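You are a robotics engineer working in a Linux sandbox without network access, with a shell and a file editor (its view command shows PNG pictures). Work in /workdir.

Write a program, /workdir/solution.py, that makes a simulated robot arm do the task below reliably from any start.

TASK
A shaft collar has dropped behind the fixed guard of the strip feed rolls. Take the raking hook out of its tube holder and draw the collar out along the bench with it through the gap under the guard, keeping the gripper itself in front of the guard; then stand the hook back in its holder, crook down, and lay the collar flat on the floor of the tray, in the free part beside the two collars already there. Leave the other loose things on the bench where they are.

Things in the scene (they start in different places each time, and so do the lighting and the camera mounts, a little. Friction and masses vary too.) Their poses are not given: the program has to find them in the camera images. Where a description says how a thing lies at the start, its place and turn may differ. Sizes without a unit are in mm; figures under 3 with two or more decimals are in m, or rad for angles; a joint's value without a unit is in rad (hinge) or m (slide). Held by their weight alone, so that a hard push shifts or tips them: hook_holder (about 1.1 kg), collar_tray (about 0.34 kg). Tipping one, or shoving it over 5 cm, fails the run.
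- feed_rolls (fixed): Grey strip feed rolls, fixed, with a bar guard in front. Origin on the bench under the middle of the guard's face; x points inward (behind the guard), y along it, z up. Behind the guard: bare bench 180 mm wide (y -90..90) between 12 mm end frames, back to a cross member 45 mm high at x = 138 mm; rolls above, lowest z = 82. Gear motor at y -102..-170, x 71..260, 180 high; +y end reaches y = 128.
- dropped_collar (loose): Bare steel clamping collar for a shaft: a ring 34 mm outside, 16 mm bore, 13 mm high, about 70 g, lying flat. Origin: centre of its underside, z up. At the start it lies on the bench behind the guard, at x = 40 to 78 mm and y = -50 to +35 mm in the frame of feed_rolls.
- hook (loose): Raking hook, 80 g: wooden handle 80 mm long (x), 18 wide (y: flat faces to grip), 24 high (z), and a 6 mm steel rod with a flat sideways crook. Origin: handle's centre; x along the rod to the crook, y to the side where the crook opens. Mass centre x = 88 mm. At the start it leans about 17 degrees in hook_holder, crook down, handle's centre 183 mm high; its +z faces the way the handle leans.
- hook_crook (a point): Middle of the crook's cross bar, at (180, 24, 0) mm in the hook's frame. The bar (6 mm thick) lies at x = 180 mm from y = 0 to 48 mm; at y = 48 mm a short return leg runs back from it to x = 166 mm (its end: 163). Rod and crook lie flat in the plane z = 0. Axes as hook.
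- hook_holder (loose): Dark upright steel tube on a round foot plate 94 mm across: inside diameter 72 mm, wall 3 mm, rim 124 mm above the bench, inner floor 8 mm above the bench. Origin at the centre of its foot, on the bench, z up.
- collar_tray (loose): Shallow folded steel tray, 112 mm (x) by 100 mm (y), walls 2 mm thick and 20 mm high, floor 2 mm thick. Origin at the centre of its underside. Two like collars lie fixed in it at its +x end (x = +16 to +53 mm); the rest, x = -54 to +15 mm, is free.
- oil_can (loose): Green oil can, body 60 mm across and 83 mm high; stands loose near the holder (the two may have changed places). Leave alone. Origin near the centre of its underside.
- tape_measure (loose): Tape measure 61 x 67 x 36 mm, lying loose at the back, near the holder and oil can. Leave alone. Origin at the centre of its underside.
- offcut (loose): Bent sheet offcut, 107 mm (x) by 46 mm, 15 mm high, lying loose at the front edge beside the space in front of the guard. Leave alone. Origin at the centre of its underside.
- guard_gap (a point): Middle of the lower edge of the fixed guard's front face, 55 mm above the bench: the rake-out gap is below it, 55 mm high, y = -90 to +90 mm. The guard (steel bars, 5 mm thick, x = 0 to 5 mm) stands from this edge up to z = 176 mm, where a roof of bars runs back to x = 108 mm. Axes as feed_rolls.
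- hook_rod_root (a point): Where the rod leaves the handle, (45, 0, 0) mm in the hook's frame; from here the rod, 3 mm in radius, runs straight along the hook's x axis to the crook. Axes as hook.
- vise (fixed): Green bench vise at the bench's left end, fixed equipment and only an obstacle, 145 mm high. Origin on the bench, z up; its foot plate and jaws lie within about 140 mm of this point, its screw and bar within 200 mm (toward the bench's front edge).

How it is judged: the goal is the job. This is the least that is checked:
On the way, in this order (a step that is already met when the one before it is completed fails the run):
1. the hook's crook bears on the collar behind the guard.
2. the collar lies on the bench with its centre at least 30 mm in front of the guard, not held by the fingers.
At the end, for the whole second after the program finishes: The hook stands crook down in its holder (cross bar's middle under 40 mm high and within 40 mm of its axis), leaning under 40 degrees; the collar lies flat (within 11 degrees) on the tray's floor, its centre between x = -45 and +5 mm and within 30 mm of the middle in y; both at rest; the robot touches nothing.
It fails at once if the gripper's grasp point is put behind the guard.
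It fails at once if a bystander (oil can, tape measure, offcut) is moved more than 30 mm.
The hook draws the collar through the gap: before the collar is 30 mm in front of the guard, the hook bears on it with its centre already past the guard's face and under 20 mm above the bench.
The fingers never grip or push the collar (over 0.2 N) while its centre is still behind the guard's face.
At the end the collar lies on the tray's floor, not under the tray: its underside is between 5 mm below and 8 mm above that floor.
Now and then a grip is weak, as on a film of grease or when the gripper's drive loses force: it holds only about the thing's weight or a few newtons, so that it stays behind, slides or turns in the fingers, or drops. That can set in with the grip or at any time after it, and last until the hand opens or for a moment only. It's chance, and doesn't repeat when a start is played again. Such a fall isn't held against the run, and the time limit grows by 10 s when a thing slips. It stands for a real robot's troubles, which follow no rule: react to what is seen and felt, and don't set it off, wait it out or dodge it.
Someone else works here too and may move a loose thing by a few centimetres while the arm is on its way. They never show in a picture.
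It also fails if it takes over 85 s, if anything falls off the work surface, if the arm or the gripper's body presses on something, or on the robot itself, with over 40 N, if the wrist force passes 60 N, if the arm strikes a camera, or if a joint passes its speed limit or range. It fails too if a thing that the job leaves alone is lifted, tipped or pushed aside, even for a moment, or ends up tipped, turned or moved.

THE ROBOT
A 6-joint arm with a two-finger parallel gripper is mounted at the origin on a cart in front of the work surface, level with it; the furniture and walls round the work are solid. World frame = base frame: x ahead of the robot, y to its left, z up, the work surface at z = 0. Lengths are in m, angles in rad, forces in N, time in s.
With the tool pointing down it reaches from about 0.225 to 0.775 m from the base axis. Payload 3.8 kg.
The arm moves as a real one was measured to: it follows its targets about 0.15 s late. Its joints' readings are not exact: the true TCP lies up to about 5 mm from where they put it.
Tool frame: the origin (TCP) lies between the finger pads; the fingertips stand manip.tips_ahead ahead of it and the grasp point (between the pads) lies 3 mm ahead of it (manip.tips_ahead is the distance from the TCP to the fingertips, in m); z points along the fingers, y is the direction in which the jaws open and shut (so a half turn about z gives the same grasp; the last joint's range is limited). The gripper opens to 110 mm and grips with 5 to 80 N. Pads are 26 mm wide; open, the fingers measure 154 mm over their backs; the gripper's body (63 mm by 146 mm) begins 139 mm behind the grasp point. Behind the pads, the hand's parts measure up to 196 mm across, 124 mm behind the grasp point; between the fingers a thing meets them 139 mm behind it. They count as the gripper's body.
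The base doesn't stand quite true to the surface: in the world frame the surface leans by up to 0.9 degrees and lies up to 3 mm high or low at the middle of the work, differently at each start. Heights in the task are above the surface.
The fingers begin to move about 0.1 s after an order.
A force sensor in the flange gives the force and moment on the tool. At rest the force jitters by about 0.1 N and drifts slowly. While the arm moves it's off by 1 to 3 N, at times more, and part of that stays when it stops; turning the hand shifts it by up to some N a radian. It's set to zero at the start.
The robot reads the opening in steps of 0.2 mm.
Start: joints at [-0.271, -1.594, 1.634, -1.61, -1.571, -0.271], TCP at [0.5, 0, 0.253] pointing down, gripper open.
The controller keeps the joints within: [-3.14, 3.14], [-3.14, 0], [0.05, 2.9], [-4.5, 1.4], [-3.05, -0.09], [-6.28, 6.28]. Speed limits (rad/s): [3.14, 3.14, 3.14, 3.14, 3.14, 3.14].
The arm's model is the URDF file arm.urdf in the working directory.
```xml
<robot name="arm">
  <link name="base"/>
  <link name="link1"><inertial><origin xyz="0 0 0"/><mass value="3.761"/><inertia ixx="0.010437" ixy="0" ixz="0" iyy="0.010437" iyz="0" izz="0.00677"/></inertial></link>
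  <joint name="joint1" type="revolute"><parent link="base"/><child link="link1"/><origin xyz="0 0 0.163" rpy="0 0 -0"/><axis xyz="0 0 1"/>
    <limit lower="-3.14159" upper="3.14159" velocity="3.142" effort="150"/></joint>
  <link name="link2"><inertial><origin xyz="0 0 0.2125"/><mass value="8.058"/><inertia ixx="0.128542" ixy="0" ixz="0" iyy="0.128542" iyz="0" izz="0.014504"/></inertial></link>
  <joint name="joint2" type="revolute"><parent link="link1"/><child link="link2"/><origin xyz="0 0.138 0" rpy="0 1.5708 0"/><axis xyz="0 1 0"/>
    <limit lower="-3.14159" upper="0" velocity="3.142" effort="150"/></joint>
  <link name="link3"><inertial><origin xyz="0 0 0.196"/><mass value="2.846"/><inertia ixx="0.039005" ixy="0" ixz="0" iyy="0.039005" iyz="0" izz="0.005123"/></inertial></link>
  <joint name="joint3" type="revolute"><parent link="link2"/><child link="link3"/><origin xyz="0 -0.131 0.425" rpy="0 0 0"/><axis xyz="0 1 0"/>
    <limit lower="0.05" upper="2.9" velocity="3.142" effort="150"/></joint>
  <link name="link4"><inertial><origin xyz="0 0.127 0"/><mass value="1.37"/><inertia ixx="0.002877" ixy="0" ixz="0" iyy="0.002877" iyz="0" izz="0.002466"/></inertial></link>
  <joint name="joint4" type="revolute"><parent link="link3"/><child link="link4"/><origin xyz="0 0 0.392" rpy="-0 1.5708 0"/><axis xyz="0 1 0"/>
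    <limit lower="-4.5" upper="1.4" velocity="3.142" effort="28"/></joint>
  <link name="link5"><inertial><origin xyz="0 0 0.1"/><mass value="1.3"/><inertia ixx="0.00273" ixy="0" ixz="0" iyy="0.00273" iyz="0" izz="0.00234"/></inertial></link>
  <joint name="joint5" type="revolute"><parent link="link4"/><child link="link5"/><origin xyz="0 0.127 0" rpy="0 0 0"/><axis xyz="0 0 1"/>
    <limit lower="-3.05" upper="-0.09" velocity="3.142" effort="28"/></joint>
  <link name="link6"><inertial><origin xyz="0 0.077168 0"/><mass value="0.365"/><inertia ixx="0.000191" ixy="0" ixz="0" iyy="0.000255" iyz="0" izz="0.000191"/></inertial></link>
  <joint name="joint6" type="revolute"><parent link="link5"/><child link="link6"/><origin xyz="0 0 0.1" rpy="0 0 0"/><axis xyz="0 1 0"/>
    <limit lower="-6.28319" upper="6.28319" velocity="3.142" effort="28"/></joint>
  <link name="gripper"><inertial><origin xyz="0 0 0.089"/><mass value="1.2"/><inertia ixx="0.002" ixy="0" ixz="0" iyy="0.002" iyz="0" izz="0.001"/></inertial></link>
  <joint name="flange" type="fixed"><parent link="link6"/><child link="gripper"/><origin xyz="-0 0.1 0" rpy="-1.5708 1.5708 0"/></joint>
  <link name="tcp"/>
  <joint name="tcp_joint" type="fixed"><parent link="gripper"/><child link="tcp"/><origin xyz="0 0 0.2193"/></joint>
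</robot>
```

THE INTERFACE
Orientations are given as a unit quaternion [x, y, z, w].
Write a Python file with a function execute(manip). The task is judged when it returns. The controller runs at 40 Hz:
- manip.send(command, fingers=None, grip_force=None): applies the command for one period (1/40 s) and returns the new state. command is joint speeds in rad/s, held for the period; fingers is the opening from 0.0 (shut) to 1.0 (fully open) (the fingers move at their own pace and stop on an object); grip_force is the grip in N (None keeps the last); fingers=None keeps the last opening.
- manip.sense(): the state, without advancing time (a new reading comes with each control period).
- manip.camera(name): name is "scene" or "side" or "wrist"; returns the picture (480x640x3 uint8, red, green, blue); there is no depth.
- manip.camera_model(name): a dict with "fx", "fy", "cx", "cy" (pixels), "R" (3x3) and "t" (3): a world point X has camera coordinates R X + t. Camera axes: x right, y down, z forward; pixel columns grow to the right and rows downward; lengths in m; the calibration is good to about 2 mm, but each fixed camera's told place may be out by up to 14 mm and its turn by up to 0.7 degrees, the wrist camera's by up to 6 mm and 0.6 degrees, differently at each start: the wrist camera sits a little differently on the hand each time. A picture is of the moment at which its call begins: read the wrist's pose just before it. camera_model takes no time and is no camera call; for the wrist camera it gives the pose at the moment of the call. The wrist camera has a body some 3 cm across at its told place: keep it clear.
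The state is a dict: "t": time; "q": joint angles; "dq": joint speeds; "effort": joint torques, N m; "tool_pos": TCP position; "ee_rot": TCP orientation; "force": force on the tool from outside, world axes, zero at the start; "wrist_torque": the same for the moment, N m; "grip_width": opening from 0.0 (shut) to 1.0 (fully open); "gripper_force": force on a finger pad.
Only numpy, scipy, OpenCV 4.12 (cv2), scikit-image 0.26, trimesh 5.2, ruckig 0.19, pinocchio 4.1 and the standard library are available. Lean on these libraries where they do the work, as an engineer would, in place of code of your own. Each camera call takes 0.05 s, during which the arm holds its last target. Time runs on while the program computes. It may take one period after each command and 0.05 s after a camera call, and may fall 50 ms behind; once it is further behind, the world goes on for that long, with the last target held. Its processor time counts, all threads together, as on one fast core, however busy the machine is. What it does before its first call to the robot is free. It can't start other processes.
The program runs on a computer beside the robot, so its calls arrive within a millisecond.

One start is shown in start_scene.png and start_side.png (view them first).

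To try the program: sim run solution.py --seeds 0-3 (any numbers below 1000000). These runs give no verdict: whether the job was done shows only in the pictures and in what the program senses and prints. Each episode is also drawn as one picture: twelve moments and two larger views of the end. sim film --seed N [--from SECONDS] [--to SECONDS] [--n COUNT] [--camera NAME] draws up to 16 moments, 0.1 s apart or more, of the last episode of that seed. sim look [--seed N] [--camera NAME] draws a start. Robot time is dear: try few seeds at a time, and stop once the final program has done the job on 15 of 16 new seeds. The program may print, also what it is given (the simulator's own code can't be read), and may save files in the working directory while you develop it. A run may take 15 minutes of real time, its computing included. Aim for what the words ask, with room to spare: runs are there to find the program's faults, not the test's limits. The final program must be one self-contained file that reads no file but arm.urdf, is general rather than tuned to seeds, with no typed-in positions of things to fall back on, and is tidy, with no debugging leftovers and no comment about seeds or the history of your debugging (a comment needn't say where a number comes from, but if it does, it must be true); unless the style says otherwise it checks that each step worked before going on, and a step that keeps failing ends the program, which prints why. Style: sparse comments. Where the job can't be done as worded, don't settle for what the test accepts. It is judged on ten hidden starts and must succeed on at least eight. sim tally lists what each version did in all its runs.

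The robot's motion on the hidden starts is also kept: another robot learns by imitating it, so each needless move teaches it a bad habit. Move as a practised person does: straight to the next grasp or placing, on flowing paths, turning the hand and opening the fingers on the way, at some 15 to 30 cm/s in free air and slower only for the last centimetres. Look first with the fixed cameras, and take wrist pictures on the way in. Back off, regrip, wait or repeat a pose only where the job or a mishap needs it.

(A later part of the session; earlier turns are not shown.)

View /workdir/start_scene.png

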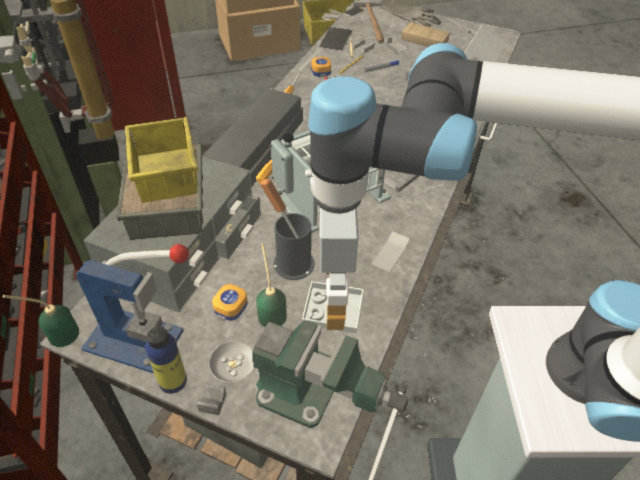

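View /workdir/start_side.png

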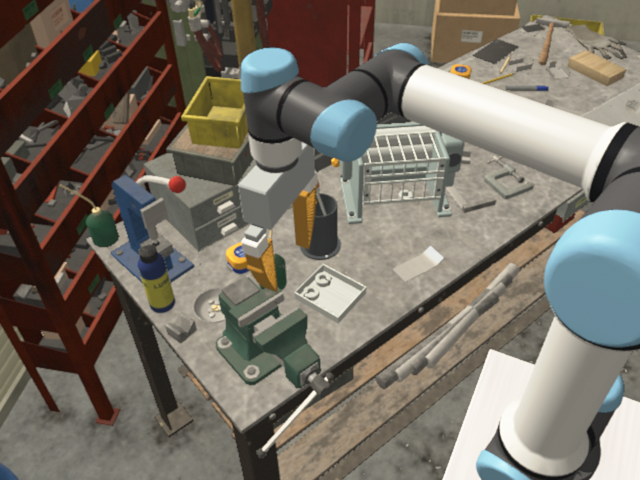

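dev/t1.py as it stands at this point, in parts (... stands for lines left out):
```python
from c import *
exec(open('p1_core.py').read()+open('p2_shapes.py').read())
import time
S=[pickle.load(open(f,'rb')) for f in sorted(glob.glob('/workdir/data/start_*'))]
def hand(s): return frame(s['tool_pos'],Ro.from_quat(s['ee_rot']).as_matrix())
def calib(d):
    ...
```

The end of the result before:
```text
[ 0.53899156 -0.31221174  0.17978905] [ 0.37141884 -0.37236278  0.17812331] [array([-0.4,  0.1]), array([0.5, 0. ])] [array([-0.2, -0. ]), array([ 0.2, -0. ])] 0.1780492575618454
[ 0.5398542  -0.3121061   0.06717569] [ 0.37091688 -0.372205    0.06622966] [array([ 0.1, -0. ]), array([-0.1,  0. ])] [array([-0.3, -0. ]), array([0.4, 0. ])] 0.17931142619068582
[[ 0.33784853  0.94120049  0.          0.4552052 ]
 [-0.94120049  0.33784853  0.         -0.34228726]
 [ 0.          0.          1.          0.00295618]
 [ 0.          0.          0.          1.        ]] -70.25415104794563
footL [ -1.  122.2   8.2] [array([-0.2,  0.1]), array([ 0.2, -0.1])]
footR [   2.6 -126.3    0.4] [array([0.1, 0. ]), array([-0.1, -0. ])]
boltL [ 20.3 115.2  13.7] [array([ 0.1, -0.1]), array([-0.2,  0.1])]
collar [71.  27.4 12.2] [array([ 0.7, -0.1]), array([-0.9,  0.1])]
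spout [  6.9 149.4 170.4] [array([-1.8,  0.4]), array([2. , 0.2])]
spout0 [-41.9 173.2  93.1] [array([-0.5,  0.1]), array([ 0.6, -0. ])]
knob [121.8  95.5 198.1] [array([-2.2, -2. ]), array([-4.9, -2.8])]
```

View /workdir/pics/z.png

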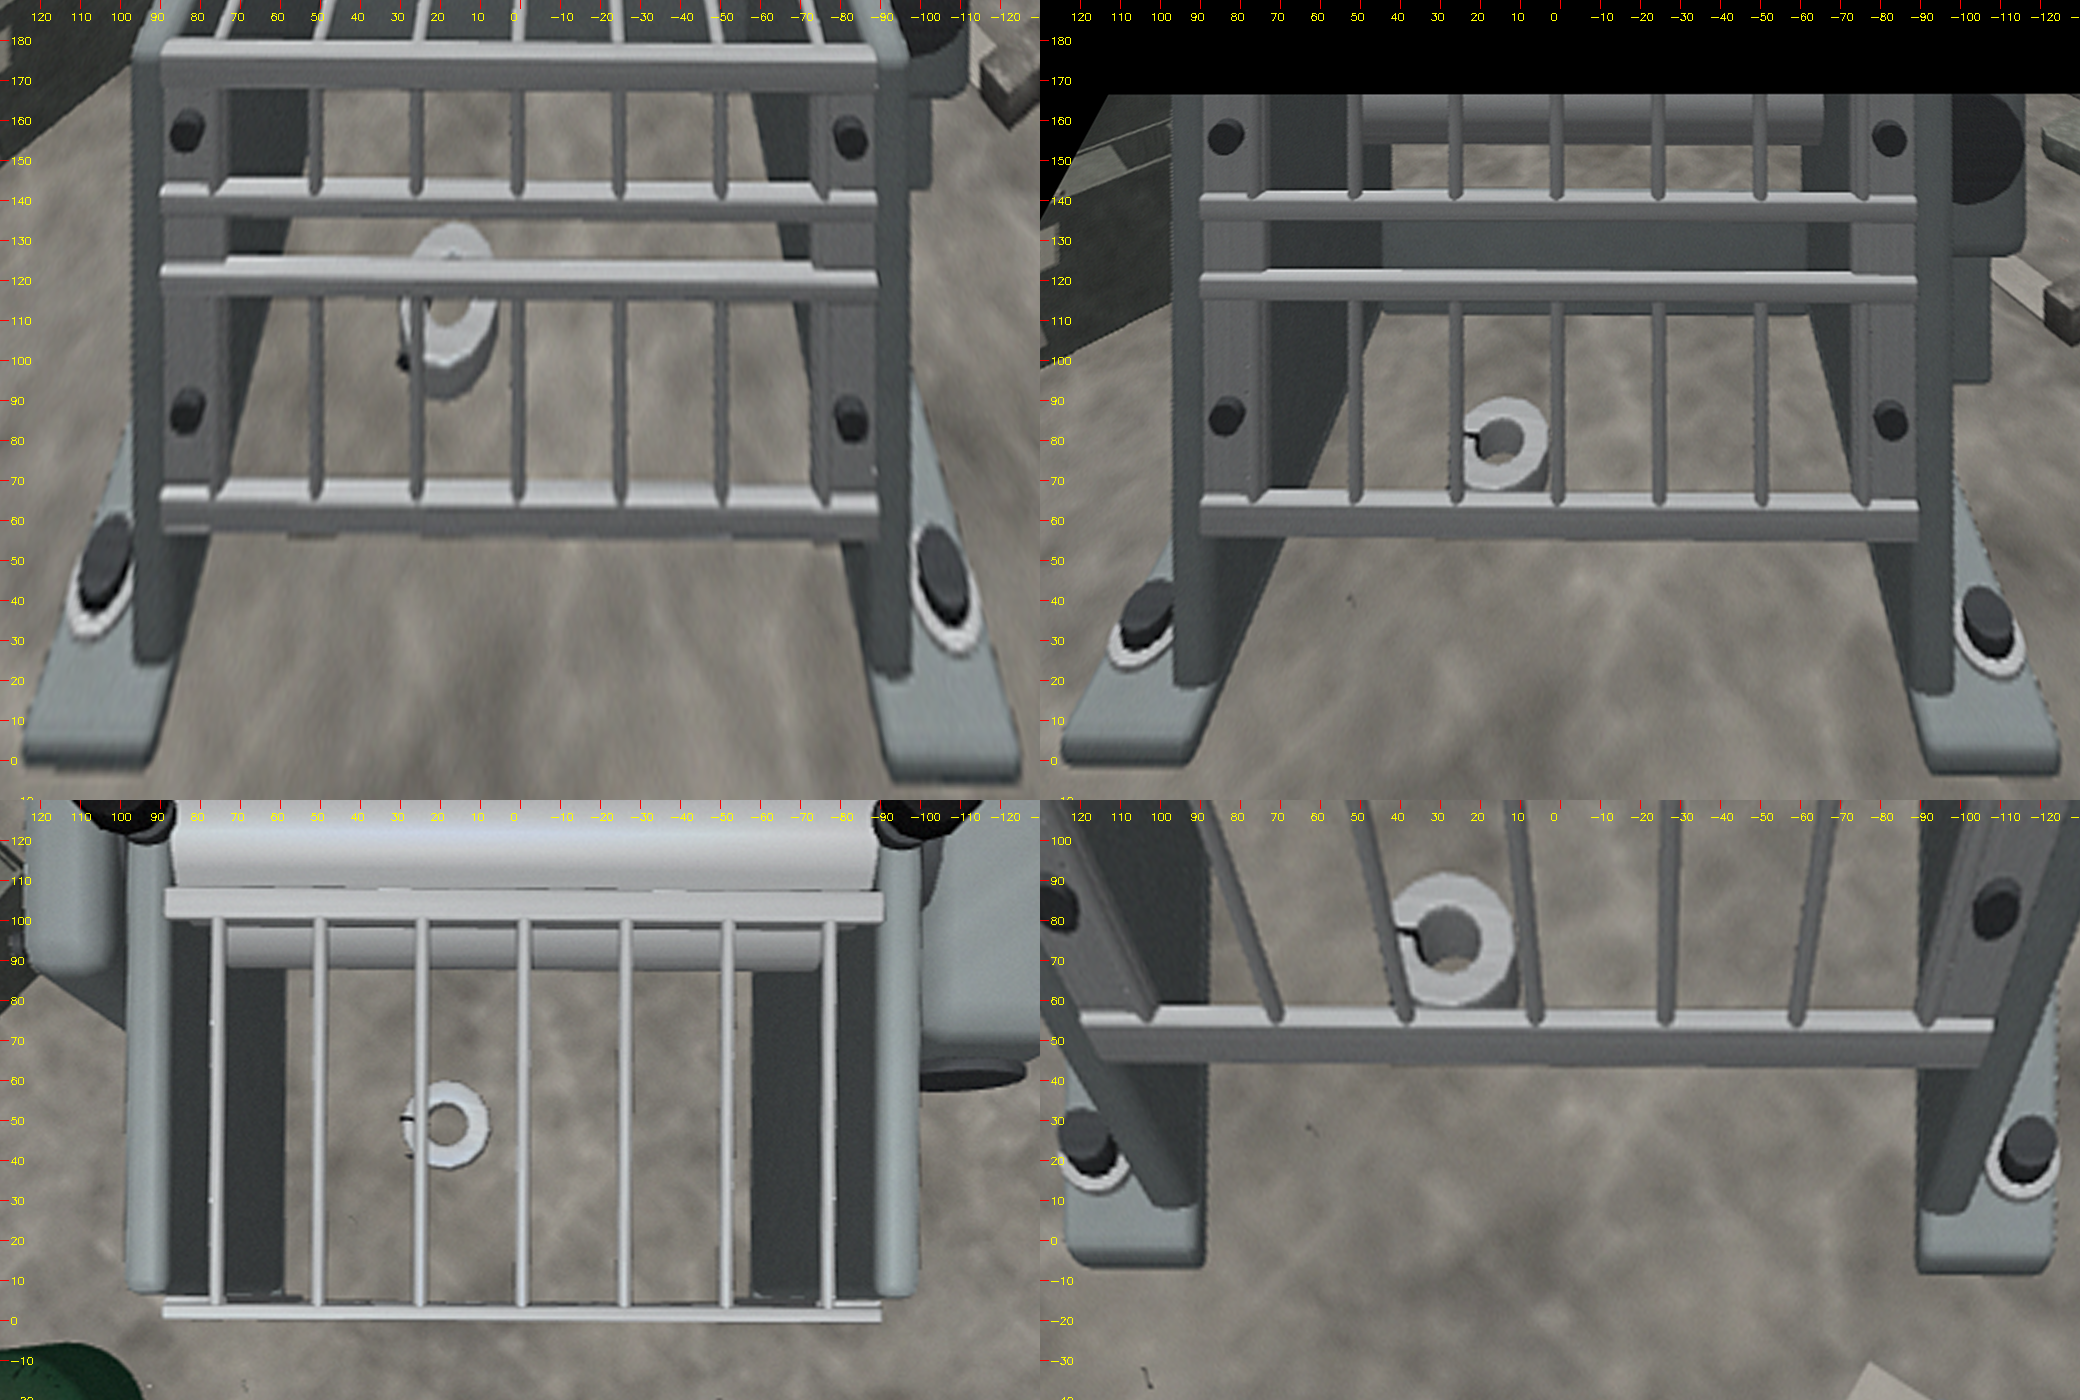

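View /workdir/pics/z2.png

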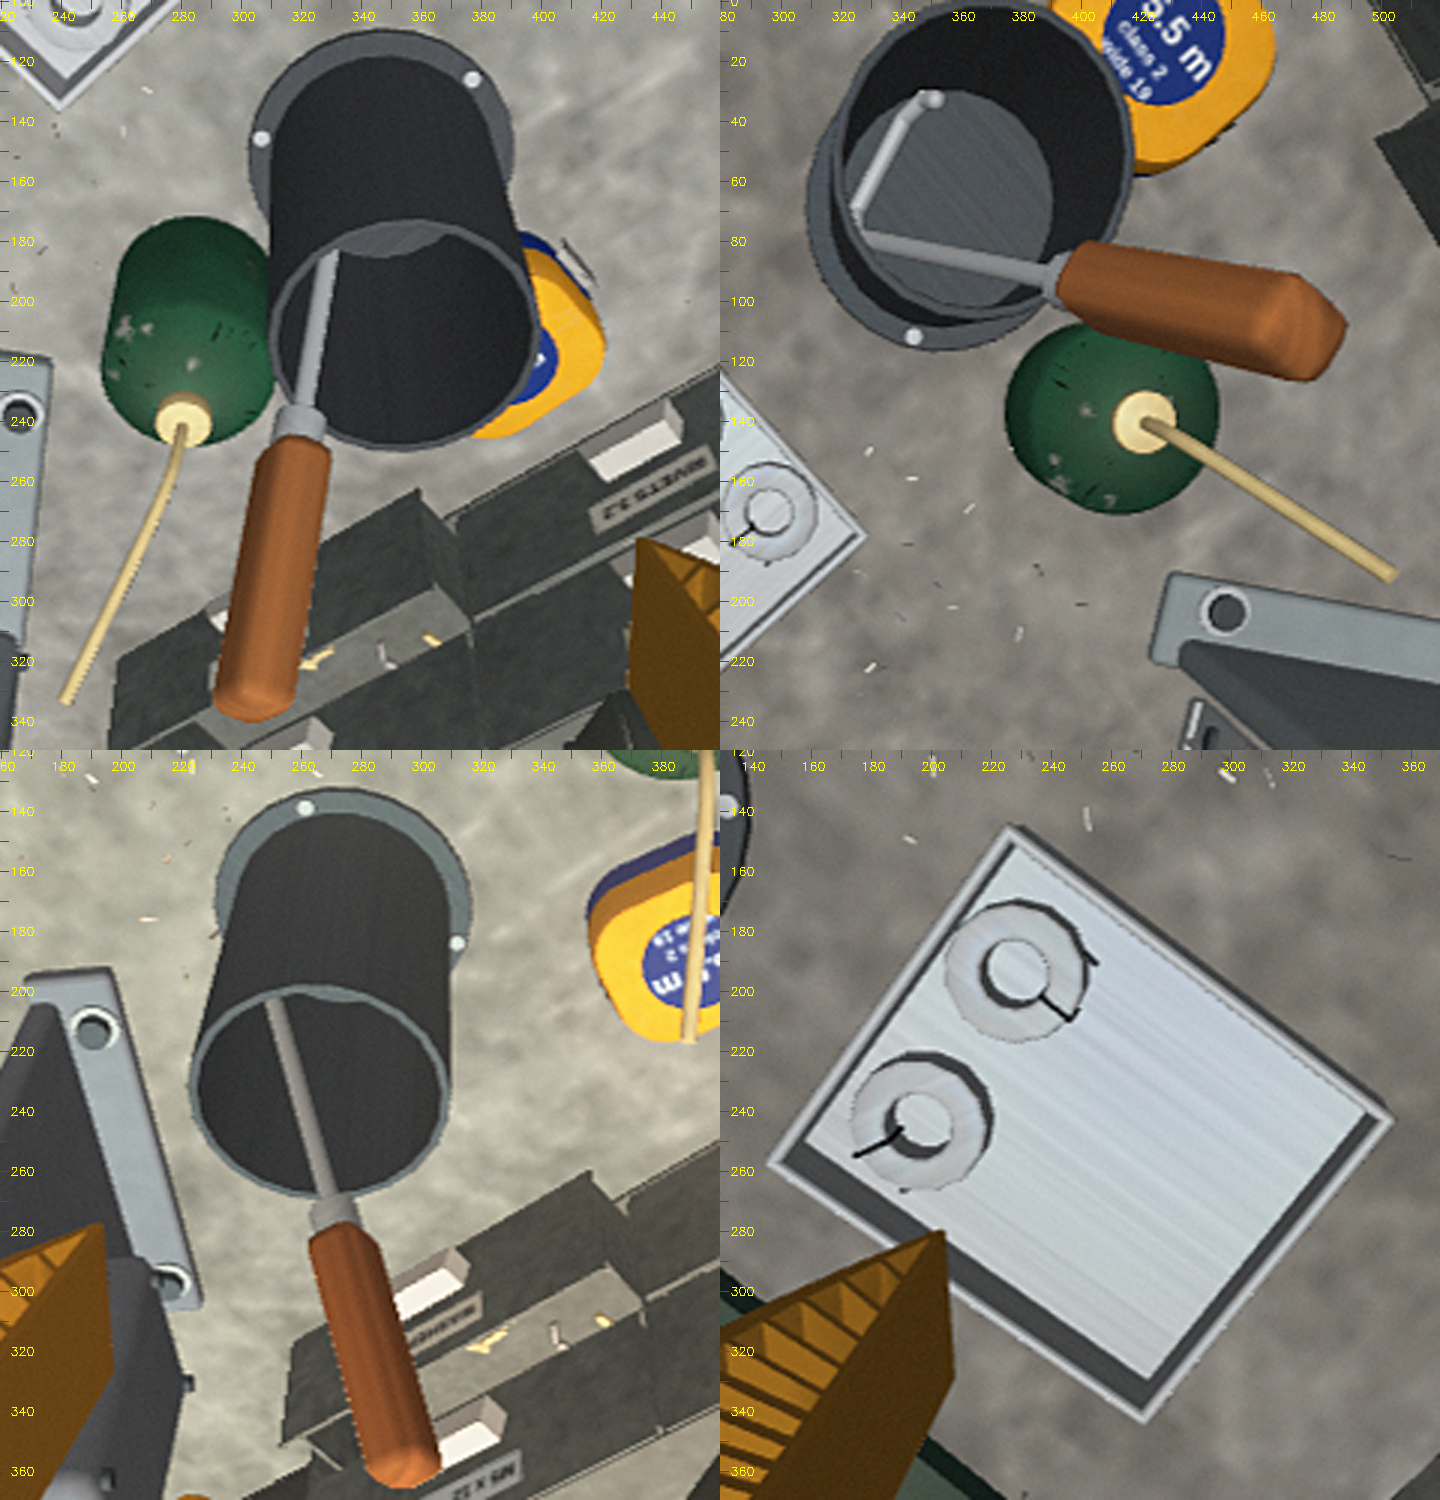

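```bash
cd /workdir/dev; cat >> p2_shapes.py <<'E'
def finger_solids(opening):
    section = [(0, 22), *FINGER_BACK, (42, -58), (42, -110), (0, -110)]
    return [np.array([(x, s * (opening / 2 + y), z) for y, z in section for x in (-13, 13)]) * MM for s in (-1, 1)]


def silhouette(corners, eye, count, inside=0, channel=GREY):
    """Outline of a convex solid; `inside` is +1 or -1 if it is brighter or darker than its surround."""
    rays = corners - eye / MM
    axis = unit(rays.mean(axis=0))
    across = unit(np.cross(axis, (0.31, 0.53, 0.79)))
    seen = rays @ np.column_stack([across, np.cross(axis, across)]) / (rays @ axis)[:, None]
    order = cv2.convexHull((seen * 1e3).astype(np.float32), returnPoints=False)[:, 0]
    order = np.append(order, order[0])
    length = np.append(0, np.cumsum(np.linalg.norm(np.diff(seen[order], axis=0), axis=1)))
    piece, part = np.divmod(np.interp((np.arange(count) + 0.5) / count * length[-1], length, range(len(order))), 1)
    a, b = corners[order[piece.astype(int)]], corners[order[piece.astype(int) + 1]]
    points = a + part[:, None] * (b - a)
    return samples(points, b - a, bright=inside * unit(corners.mean(axis=0) - points), channel=channel)


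def lathe(*profile):
    return np.vstack([circle(radius, z, 24)[:, :3] / MM for radius, z in profile])


GUARD_BARS = 25.5 * np.arange(-3, 4)
GUARD_RAILS = (55, 63), (115, 120), (135, 140), (168, 176)
GUARD_SOLIDS = ([box((0, 5), (-90, 90), z) for z in GUARD_RAILS]
                + [box((0.5, 4.5), (y - 2, y + 2), z) for y in GUARD_BARS for z in ((63, 115), (140, 168))]
                + [box((5, 100), (y - 2, y + 2), (172, 176)) for y in GUARD_BARS]
                + [box((0, 8), (73 * s, 102 * s), (55, 176)) for s in (-1, 1)])
ROLLS_OUTLINE = np.vstack(
    [line((0, -88, top - 0.3), (0, 88, top - 0.3), 12, bright=EZ) for _, top in GUARD_RAILS]
    + [line((0, -70, 55), (0, 70, 55), 10, bright=-EZ), line((104, -85, 175), (104, 85, 175), 8, radius=4)]
    + [line((2.5, y, 70), (2.5, y, 110), 4, radius=2) for y in GUARD_BARS[1:-1]]
    + [line((2.5, y, 146), (2.5, y, 164), 2, radius=2) for y in GUARD_BARS[1:-1]]
    + [line((10, y, 174), (98, y, 174), 5, radius=2) for y in GUARD_BARS]
    + [line((-2, 93 * s, 0.5), (-2, 123 * s, 0.5), 4, bright=-EZ) for s in (-1, 1)]
    + [line((10, 96 * s, 176), (100, 96 * s, 176), 5, radius=5) for s in (-1, 1)])


def rolls_shape(eye):
    return ROLLS_OUTLINE


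COLLAR_SOLID = lathe((17, 0), (17, 13))
COLLAR_BORE = circle(8, 13, 14, bright_out=1)
COLLAR_TOP = circle(16.8, 13, 28, bright_out=-1)


def collar_shape(eye):
    foot = circle(16.8, 0, 28)
    return np.vstack([COLLAR_TOP, COLLAR_BORE, foot[foot[:, :3] @ unit(eye) > 3 * MM]])


TRAY_COLLARS = (35, 22), (34, -17)


def tray_shape(eye):
    rows = [circle(16.8, 15, 12, centre) for centre in TRAY_COLLARS] + [circle(8, 15, 6, c) for c in TRAY_COLLARS]
    for out, half, along, length in ((EX, 56, EY, 46), (-EX, 56, EY, 46), (EY, 50, EX, 52), (-EY, 50, EX, 52)):
        def wall(offset, z, **kind):
            middle = out * (half + offset) + EZ * z
            rows.append(line(middle - along * length, middle + along * length, 10, **kind))

        wall(-1, 20, radius=1)
        if eye @ out > (half + 30) * MM:
            wall(0, 0, bright=out)
        elif eye @ out < (half - 30) * MM:
            wall(-2, 2, bright=-out)
    return np.vstack(rows)


OFFCUT_PROFILE = (-53, 1), (20, 1), (53, 14)
OFFCUT_OUTLINE = np.vstack(
    [line((a[0], y, a[1]), (b[0], y, b[1]), n) for y in (-23, 23)
     for a, b, n in zip(OFFCUT_PROFILE, OFFCUT_PROFILE[1:], (10, 5))]
    + [line((x, -23, z), (x, 23, z), 9) for x, z in OFFCUT_PROFILE[::2]])


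def offcut_shape(eye):
    return OFFCUT_OUTLINE


HOLDER_TUBE = lathe((39, 8), (39, 124))
HOLDER_RIM = circle(37.5, 124, 36)
HOLDER_RIM[:, 6] = 1.5 * MM


def holder_shape(eye):
    tube = silhouette(HOLDER_TUBE, eye, 48, inside=-1)
    foot = circle(47, 0, 40, bright_out=1)
    return np.vstack([HOLDER_RIM, tube[tube[:, 2] < 0.12], foot[foot[:, :3] @ unit(eye * [1, 1, 0]) > 0.01]])


HANDLE_SOLID = np.array([(x, sy * y * k, sz * z * m)
                         for x, k, m in ((-40, 0.6, 0.6), (-35, 1, 1), (31, 1, 1), (40, 0.8, 0.65))
                         for y, z in ((9, 7), (4.5, 12)) for sy in (-1, 1) for sz in (-1, 1)])
HANDLE_CORE = np.outer(np.linspace(-34, 34, 8), EX) * MM
ROD = line((52, 0, 0), (174, 0, 0), 16, radius=3)
CROOK = np.vstack([line((180, 7, 0), (180, 42, 0), 14, radius=3), line((175, 48, 0), (165, 48, 0), 4, radius=3)])
CROOK_MIDDLE = np.array([180, 24, 0]) * MM


def hook_shape(eye):
    return np.vstack([silhouette(HANDLE_SOLID, eye, 48, inside=1, channel=WOOD), ROD, CROOK])


def standing_hook_shape(eye):
    return np.vstack([silhouette(HANDLE_SOLID, eye, 48, inside=1, channel=WOOD), ROD[:9]])


CAN_SOLID = lathe((30, 0), (30, 60), (12, 83))
SPOUT = line((5, 0, 105), (55, 0, 170), 12, radius=2)


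E
cat > p3_find.py <<'E'
# ---------------------------------------------------------------- finding things

# The part of the work surface that the arm can work on: centre and half sizes.
WORKSPACE = (0.5, -0.15), (0.22, 0.33)
ON_BENCH = 15, 15, 3, 0.5, 0.5, 8
UPRIGHT = 15, 15, 3, 0.5, 0.5, 0.01
LEAN = 17 * DEG


def locate(shape, poses, half, step, views, spread, blur=1.5, count=1, stride=1, extra=None):
    """Search round the given poses, refine the best few; returns the pose and its support."""
    def score(T, shifts):
        edges = sum(edge_score(shape, T, view, shifts, blur, stride) for view in views) / len(views)
        return edges + extra(T, shifts) if extra else edges

    reaches = max(3, round(2 * blur)), 2, 2
    fits = [fit(shape, T, spread, views, reaches) for T in search(score, poses, half, step, count)]
    T, support, visible = max(fits, key=lambda f: f[1] * f[2])
    return T, support if visible > 0.3 else 0.0


def require(found, least, name):
    if found[1] < least:
        raise Failure(f"cannot find the {name} (edge support {found[1]:.2f})")
    return found[0]


def mean_under(image, view, points):
    return lambda T, shifts: lookup(image, view, apply(T, points), shifts).mean(axis=-1)


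def calibrate_wrist(image, model, mount, opening):
    """Where the wrist camera really sits on the hand, from the outline of the fingers."""
    rows, to_camera = finger_outline(opening), inv(mount)
    rows[:, :3] = apply(to_camera, rows[:, :3])
    for k in (3, 7):
        rows[:, k:k + 3] = rows[:, k:k + 3] @ to_camera[:3, :3].T
    found = fit(lambda eye: rows, np.eye(4), (4, 4, 4, 0.4, 0.4, 0.4),
                [View(image, model, np.eye(4))], (30, 15, 8, 4, 2, 2))
    return mount @ inv(require(found, 0.6, "fingers"))


def standing_hook(position, direction, lean=LEAN):
    """Hook frame, crook down, whose handle leans toward the azimuth `direction`."""
    d = heading(direction)
    x, z = -EZ * np.cos(lean) - d * np.sin(lean), d * np.cos(lean) - EZ * np.sin(lean)
    return frame(position, np.column_stack([x, np.cross(z, x), z]))


def find_standing_hook(holder, views, directions, leans=(LEAN,), half=0.016, count=3):
    def pose(direction, lean):
        centre = (35 * np.sign(lean), -22, 11 + 180 * np.cos(lean))
        return standing_hook(apply(flat(*holder[:3, 3], direction), np.multiply(centre, MM)), direction, lean)

    def wood(T, shifts):
        return sum(mean_under(view.wood, view, HANDLE_CORE)(T, shifts) for view in views) / (100 * len(views))

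    return locate(standing_hook_shape, [pose(d, lean) for lean in leans for d in directions], half, 0.004,
                  views, (3, 15, 15, 8, 2, 2), 2, count, 2, wood)


def find_holder(view, around, half, step=0.005, count=1):
    dark = mean_under(view.grey, view, np.outer(np.linspace(30, 120, 4), EZ) * MM)
    return locate(holder_shape, [around], half, step, [view], UPRIGHT, 2, count, 2,
                  lambda T, shifts: -dark(T, shifts) / 300)


def find_collar(views, around, half):
    ring, surround = circle(12.5, 13, 12)[:, :3], circle(24, 13, 12)[:, :3]

    def brightness(T, shifts):
        def mean(view, points):
            clear = lookup(view.blind, view, apply(T, points), shifts) == 0
            return (lookup(view.grey, view, apply(T, points), shifts) * clear).sum(-1) / np.maximum(clear.sum(-1), 1)

        return sum((mean(view, ring) - mean(view, surround)).clip(-30, 30) for view in views) / (300 * len(views))

    return locate(collar_shape, [around], half, 0.002, views, (8, 8, 1, 0.1, 0.1, 0.01), 1, 3, extra=brightness)


def find_oil_can(view, around, half):
    """The can's frame, with x toward the tip of its spout."""
    body, beside = lathe((20, 20), (20, 65))[::4] * MM, lathe((50, 45))[::2] * MM

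    def score(T, shifts):
        return (mean_under(view.green, view, body)(T, shifts) - 0.5 * mean_under(view.green, view, beside)(T, shifts)
                + mean_under(brass, view, np.array([[0, 0, 0.088], [0, 0, 0.093]]))(T, shifts))

    brass = view.colour((15, 50, 170), (32, 150, 255))
    can = search(score, [around], half, 0.005)[0]
    can = fit(lambda eye: silhouette(CAN_SOLID, eye, 40, inside=-1), can, UPRIGHT, [view], (5, 3))[0]
    return search(mean_under(cv2.GaussianBlur(brass, (0, 0), 2), view, SPOUT[:, :3]),
                  turns(can, range(0, 360, 8)), 0.003, 0.003)[0]


E
cat > lib.py <<'E'
from c import *
import time
exec(''.join(open('/workdir/dev/'+f).read() for f in ('p1_core.py','p2_shapes.py','p3_find.py')))
def hand(s): return frame(s['tool_pos'],Ro.from_quat(s['ee_rot']).as_matrix())
def starts(): return [pickle.load(open(f,'rb')) for f in sorted(glob.glob('/workdir/data/start_*'))]
def mount_of(d):
    m,img=d['wrist']; return calibrate_wrist(img,m,inv(hand(d['s']))@told_pose(m),110*d['s']['grip_width'])
def wrist(d,M):
    v=View(d['wrist'][1],d['wrist'][0],hand(d['s'])@M); v.hide([apply(hand(d['s']),f) for f in finger_solids(110*d['s']['grip_width'])]); return v
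def fixed(d,n): return View(d[n][1],d[n][0],told_pose(d[n][0]))
def draw(v,items,k=2,crop=None):
    im=cv2.resize(v.image[...,::-1],None,fx=k,fy=k,interpolation=cv2.INTER_CUBIC)
    for shape,T in items:
        rows=shape(apply(inv(T),v.eye)); px,n,off,found,vis=match_edges(rows,T,v,2)
        for p,f,o,s in zip(px,found,off,vis):
            if abs(p).max()<3000: cv2.circle(im,tuple(np.round((p+.5)*k-.5).astype(int)),1,(0,255,0) if f and abs(o)<1 else (0,0,255) if s else (255,0,0),-1)
    if crop: x,y,w,h=crop; im=im[y*k:(y+h)*k,x*k:(x+w)*k]
    return im
def sheet(ims,n,name='z'):
    ims=list(ims)
    while len(ims)%n: ims.append(ims[0]*0)
    cv2.imwrite(f'/workdir/pics/{name}.png',np.vstack([np.hstack(ims[i:i+n]) for i in range(0,len(ims),n)]))
def ps(T): return '(%4.0f %4.0f %4.1f %4.0f)'%(*T[:3,3]*1e3,np.degrees(azimuth(T[:,0])))
E
cat > t3.py <<'E'
from lib import *
A=[];B=[];C=[]
for d in starts():
    t=[time.time()]; tick=lambda:t.append(time.time())
    M=mount_of(d); w=wrist(d,M); side=fixed(d,'side'); scene=fixed(d,'scene'); mid=flat(*WORKSPACE[0]); tick()
    tray,q1=locate(tray_shape,turns(mid,range(0,360,10)),WORKSPACE[1],.008,[side],ON_BENCH,2,4,3); tick()
    tw,q2=locate(tray_shape,turns(tray,(-4,0,4)),.036,.004,[w],ON_BENCH,2,2); tick()
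    sh=tw[:3,3]-tray[:3,3]; side.pose=frame(sh)@side.pose
    facing=np.degrees(azimuth(mid[:3,3]-side.eye))
    rolls,q3=locate(rolls_shape,turns(mid,facing+np.arange(-30,31,5)),WORKSPACE[1],.006,[side],ON_BENCH,1.5,5,2); tick()
    holder,q4=find_holder(scene,mid,WORKSPACE[1],count=3); tick()
    hook,q5=find_standing_hook(holder,[scene],np.arange(0,360,15)*DEG); tick()
    can=find_oil_can(scene,holder,.2); tick()
    off,q6=locate(offcut_shape,turns(rolls@flat(-.12,-.07),range(0,360,10)),.06,.005,[side],ON_BENCH,1.5,3); tick()
    s2=View(side.image,side.model,side.pose); s2.hide([apply(rolls,g) for g in GUARD_SOLIDS],0+1)
    col,q7=find_collar([s2],rolls@flat(.059,-.008),.056); tick()
    ri=inv(rolls); dd=azimuth(hook[:,2])
    print('tray',ps(tw),np.round(sh*1e3),'rolls',ps(rolls),'hold',ps(holder),'hook',np.round(apply(inv(flat(*holder[:3,3],dd)),hook[:3,3])*1e3),round(dd/DEG),round(np.arccos(-hook[2,0])/DEG),'can',ps(can),'off',ps(ri@off),'col',ps(ri@col),np.round([q1,q2,q3,q4,q5,q6,q7],2))
    A.append(draw(side,[(tray_shape,tw),(rolls_shape,rolls),(offcut_shape,off),(collar_shape,col)],2,(260,110,240,230)))
    B.append(draw(scene,[(holder_shape,holder),(standing_hook_shape,hook),(lambda e:np.vstack([SPOUT,silhouette(CAN_SOLID,e,30)]),can)],2,(190,150,190,200)))
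    C.append(draw(w,[(tray_shape,tw)],2,(370,100,240,220)))
print(np.round(np.diff(t),3)); sheet(A,4,'a');sheet(B,4,'b');sheet(C,4,'c')
E
OMP_NUM_THREADS=1 python t3.py
```

View /workdir/pics/a.png

View /workdir/pics/b.png

```text
tray ( 465 -138  1.7   -2) [13.  1.  2.] rolls ( 429 -362 -0.3  -55) hold ( 593 -212 -0.8   -0) hook [ 46. -18. 182.] -16 21 can ( 637  -69 -0.9   96) off (-189  -93  0.1  128) col (  52  -17 -0.0    0) [0.8  0.53 0.83 0.88 0.68 0.54 1.  ]
tray ( 497 -131  4.2  -18) [ 15. -19.   4.] rolls ( 459 -339 -1.2  -71) hold ( 624 -166  0.5    0) hook [ 49. -17. 182.] -84 17 can ( 591 -241  0.4   96) off ( -85  -67 -0.5  -33) col (  69   27 -0.0    0) [0.76 0.75 0.79 0.82 1.   1.   0.  ]
tray ( 519 -173 -0.3  -32) [ -9. -23.  -0.] rolls ( 458 -380  0.5  -69) hold ( 633 -109 -0.5   -0) hook [ 48.  -3. 183.] -81 18 can ( 599 -223 -0.8   96) off (-132  -58 -0.5  -39) col (  26    4 -0.0    0) [0.72 0.79 0.33 0.79 0.98 1.   0.33]
tray ( 512 -189  0.9   -6) [4. 6. 1.] rolls ( 446 -407 -0.8  -63) hold ( 624 -136 -0.5    0) hook [ 44. -23. 182.] -18 19 can ( 645 -268 -0.6   96) off (-149  -20  0.3  -30) col (  47  -12  0.1    0) [0.71 0.75 0.89 0.86 0.65 1.   1.  ]
tray ( 464 -118  1.8  -15) [ 7. -9.  2.] rolls ( 462 -364 -0.9  -67) hold ( 622 -137 -0.3    0) hook [ 51.  -4. 184.] -70 19 can ( 605 -250 -0.2  -24) off (-108  -65 -0.5  -45) col (  43  -17  0.1    0) [0.7  0.69 0.83 0.81 0.74 0.98 1.  ]
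tray ( 491 -162  4.2  -23) [ 8. -6.  4.] rolls ( 462 -337 -1.0  -69) hold ( 630 -216  0.2    0) hook [ 43. -28. 184.] -15 19 can ( 626 -101  0.4   96) off ( -97  -67 -0.2  -34) col (  65  -20 -0.0    0) [0.69 0.67 0.84 0.87 0.6  0.98 0.95]
tray ( 522 -154  4.4  -23) [-0. -4.  5.] rolls ( 451 -345  0.8  -71) hold ( 645 -253 -0.2    0) hook [ 41. -31. 183.] -31 17 can ( 636 -102 -0.1   96) off (-103 -100  0.2  -45) col (  61   30  0.0   -0) [0.74 0.71 0.85 0.91 0.68 0.98 1.  ]
tray ( 487 -191  0.5  -44) [  3. -18.   1.] rolls ( 471 -392 -1.2  -68) hold ( 581 -254 -0.4   -0) hook [ 45. -21. 183.] -46 18 can ( 608  -88 -0.5   96) off (-153  -91  0.0  -50) col (  52   26 -0.1   -0) [0.68 0.58 0.81 0.92 0.61 0.98 1.  ]
tray ( 475 -165  1.8  -46) [10. 12.  2.] rolls ( 443 -359 -0.1  -58) hold ( 630 -152 -0.5    0) hook [ 44. -25. 183.] -46 17 can ( 616 -257 -0.3  -88) off (-126  -58  0.2  -58) col (  74  -18 -0.1    0) [0.71 0.75 0.86 0.85 0.63 0.98 1.  ]
tray ( 524 -207  2.2  -14) [ 12. -32.   2.] rolls ( 471 -395 -1.3  -58) hold ( 637  -80 -0.5    0) hook [ 22. -39. 183.] 32 18 can ( 631 -195 -0.7   96) off (-141  -70 -0.2  -72) col (  42  -20  0.1    0) [0.74 0.71 0.74 0.55 0.56 0.98 1.  ]
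tray ( 471 -116  2.1  -30) [-12.   0.   2.] rolls ( 406 -336 -0.6  -71) hold ( 613 -247 -0.6    0) hook [ 49. -17. 181.] -22 20 can ( 619 -117 -0.8   96) off ( -80  -57  0.1  -46) col (  47   30 -0.0    0) [0.5  0.66 0.74 0.85 0.89 1.   0.68]
tray ( 484 -150  2.5  -22) [  7. -26.   3.] rolls ( 464 -373 -0.8  -68) hold ( 587 -227  0.0   -0) hook [ 41. -29. 182.] -31 17 can ( 643  -96 -0.2   96) off ( -86  -78 -0.4  -33) col (  59  -39 -0.0    0) [0.78 0.57 0.76 0.87 0.68 0.94 1.  ]
tray ( 503 -153  0.7  -43) [ -1. -10.   1.] rolls ( 444 -343 -0.6  -68) hold ( 641 -224 -0.7    0) hook [ 38. -34. 182.] 0 18 can ( 617 -102 -0.7   96) off (-114  -58  0.1  -39) col (  55  -30  0.1   -0) [0.76 0.73 0.93 0.92 0.37 0.98 1.  ]
tray ( 510 -166  4.1  -12) [15.  1.  4.] rolls ( 482 -397 -0.3  -66) hold ( 615 -267 -0.3    0) hook [ 43. -31. 183.] 29 19 can ( 600 -122 -0.5   96) off (-163  -60  0.3  -24) col (  43   29  0.1    0) [0.73 0.75 0.8  0.92 0.51 0.98 1.  ]
tray ( 477 -126  1.7  -16) [-5. -6.  2.] rolls ( 426 -343 -0.7  -57) hold ( 585 -174 -0.7    0) hook [ 49. -14. 182.] -76 18 can ( 643  -85 -1.0   96) off (-114  -49 -0.1  -43) col (  67   -4 -0.1    0) [0.63 0.7  0.82 0.91 0.58 0.79 0.  ]
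tray ( 523 -194  0.5  -11) [ 14. -16.   1.] rolls ( 463 -368 -1.6  -71) hold ( 608 -250 -0.2   -0) hook [ 42. -27. 183.] 28 19 can ( 618  -97 -0.6   96) off (-107  -87 -0.3  -38) col (  61  -38  0.0    0) [0.73 0.68 0.77 0.86 0.51 1.   1.  ]
[0.015 0.163 0.022 0.218 0.035 0.033 0.016 0.027 0.023]
```

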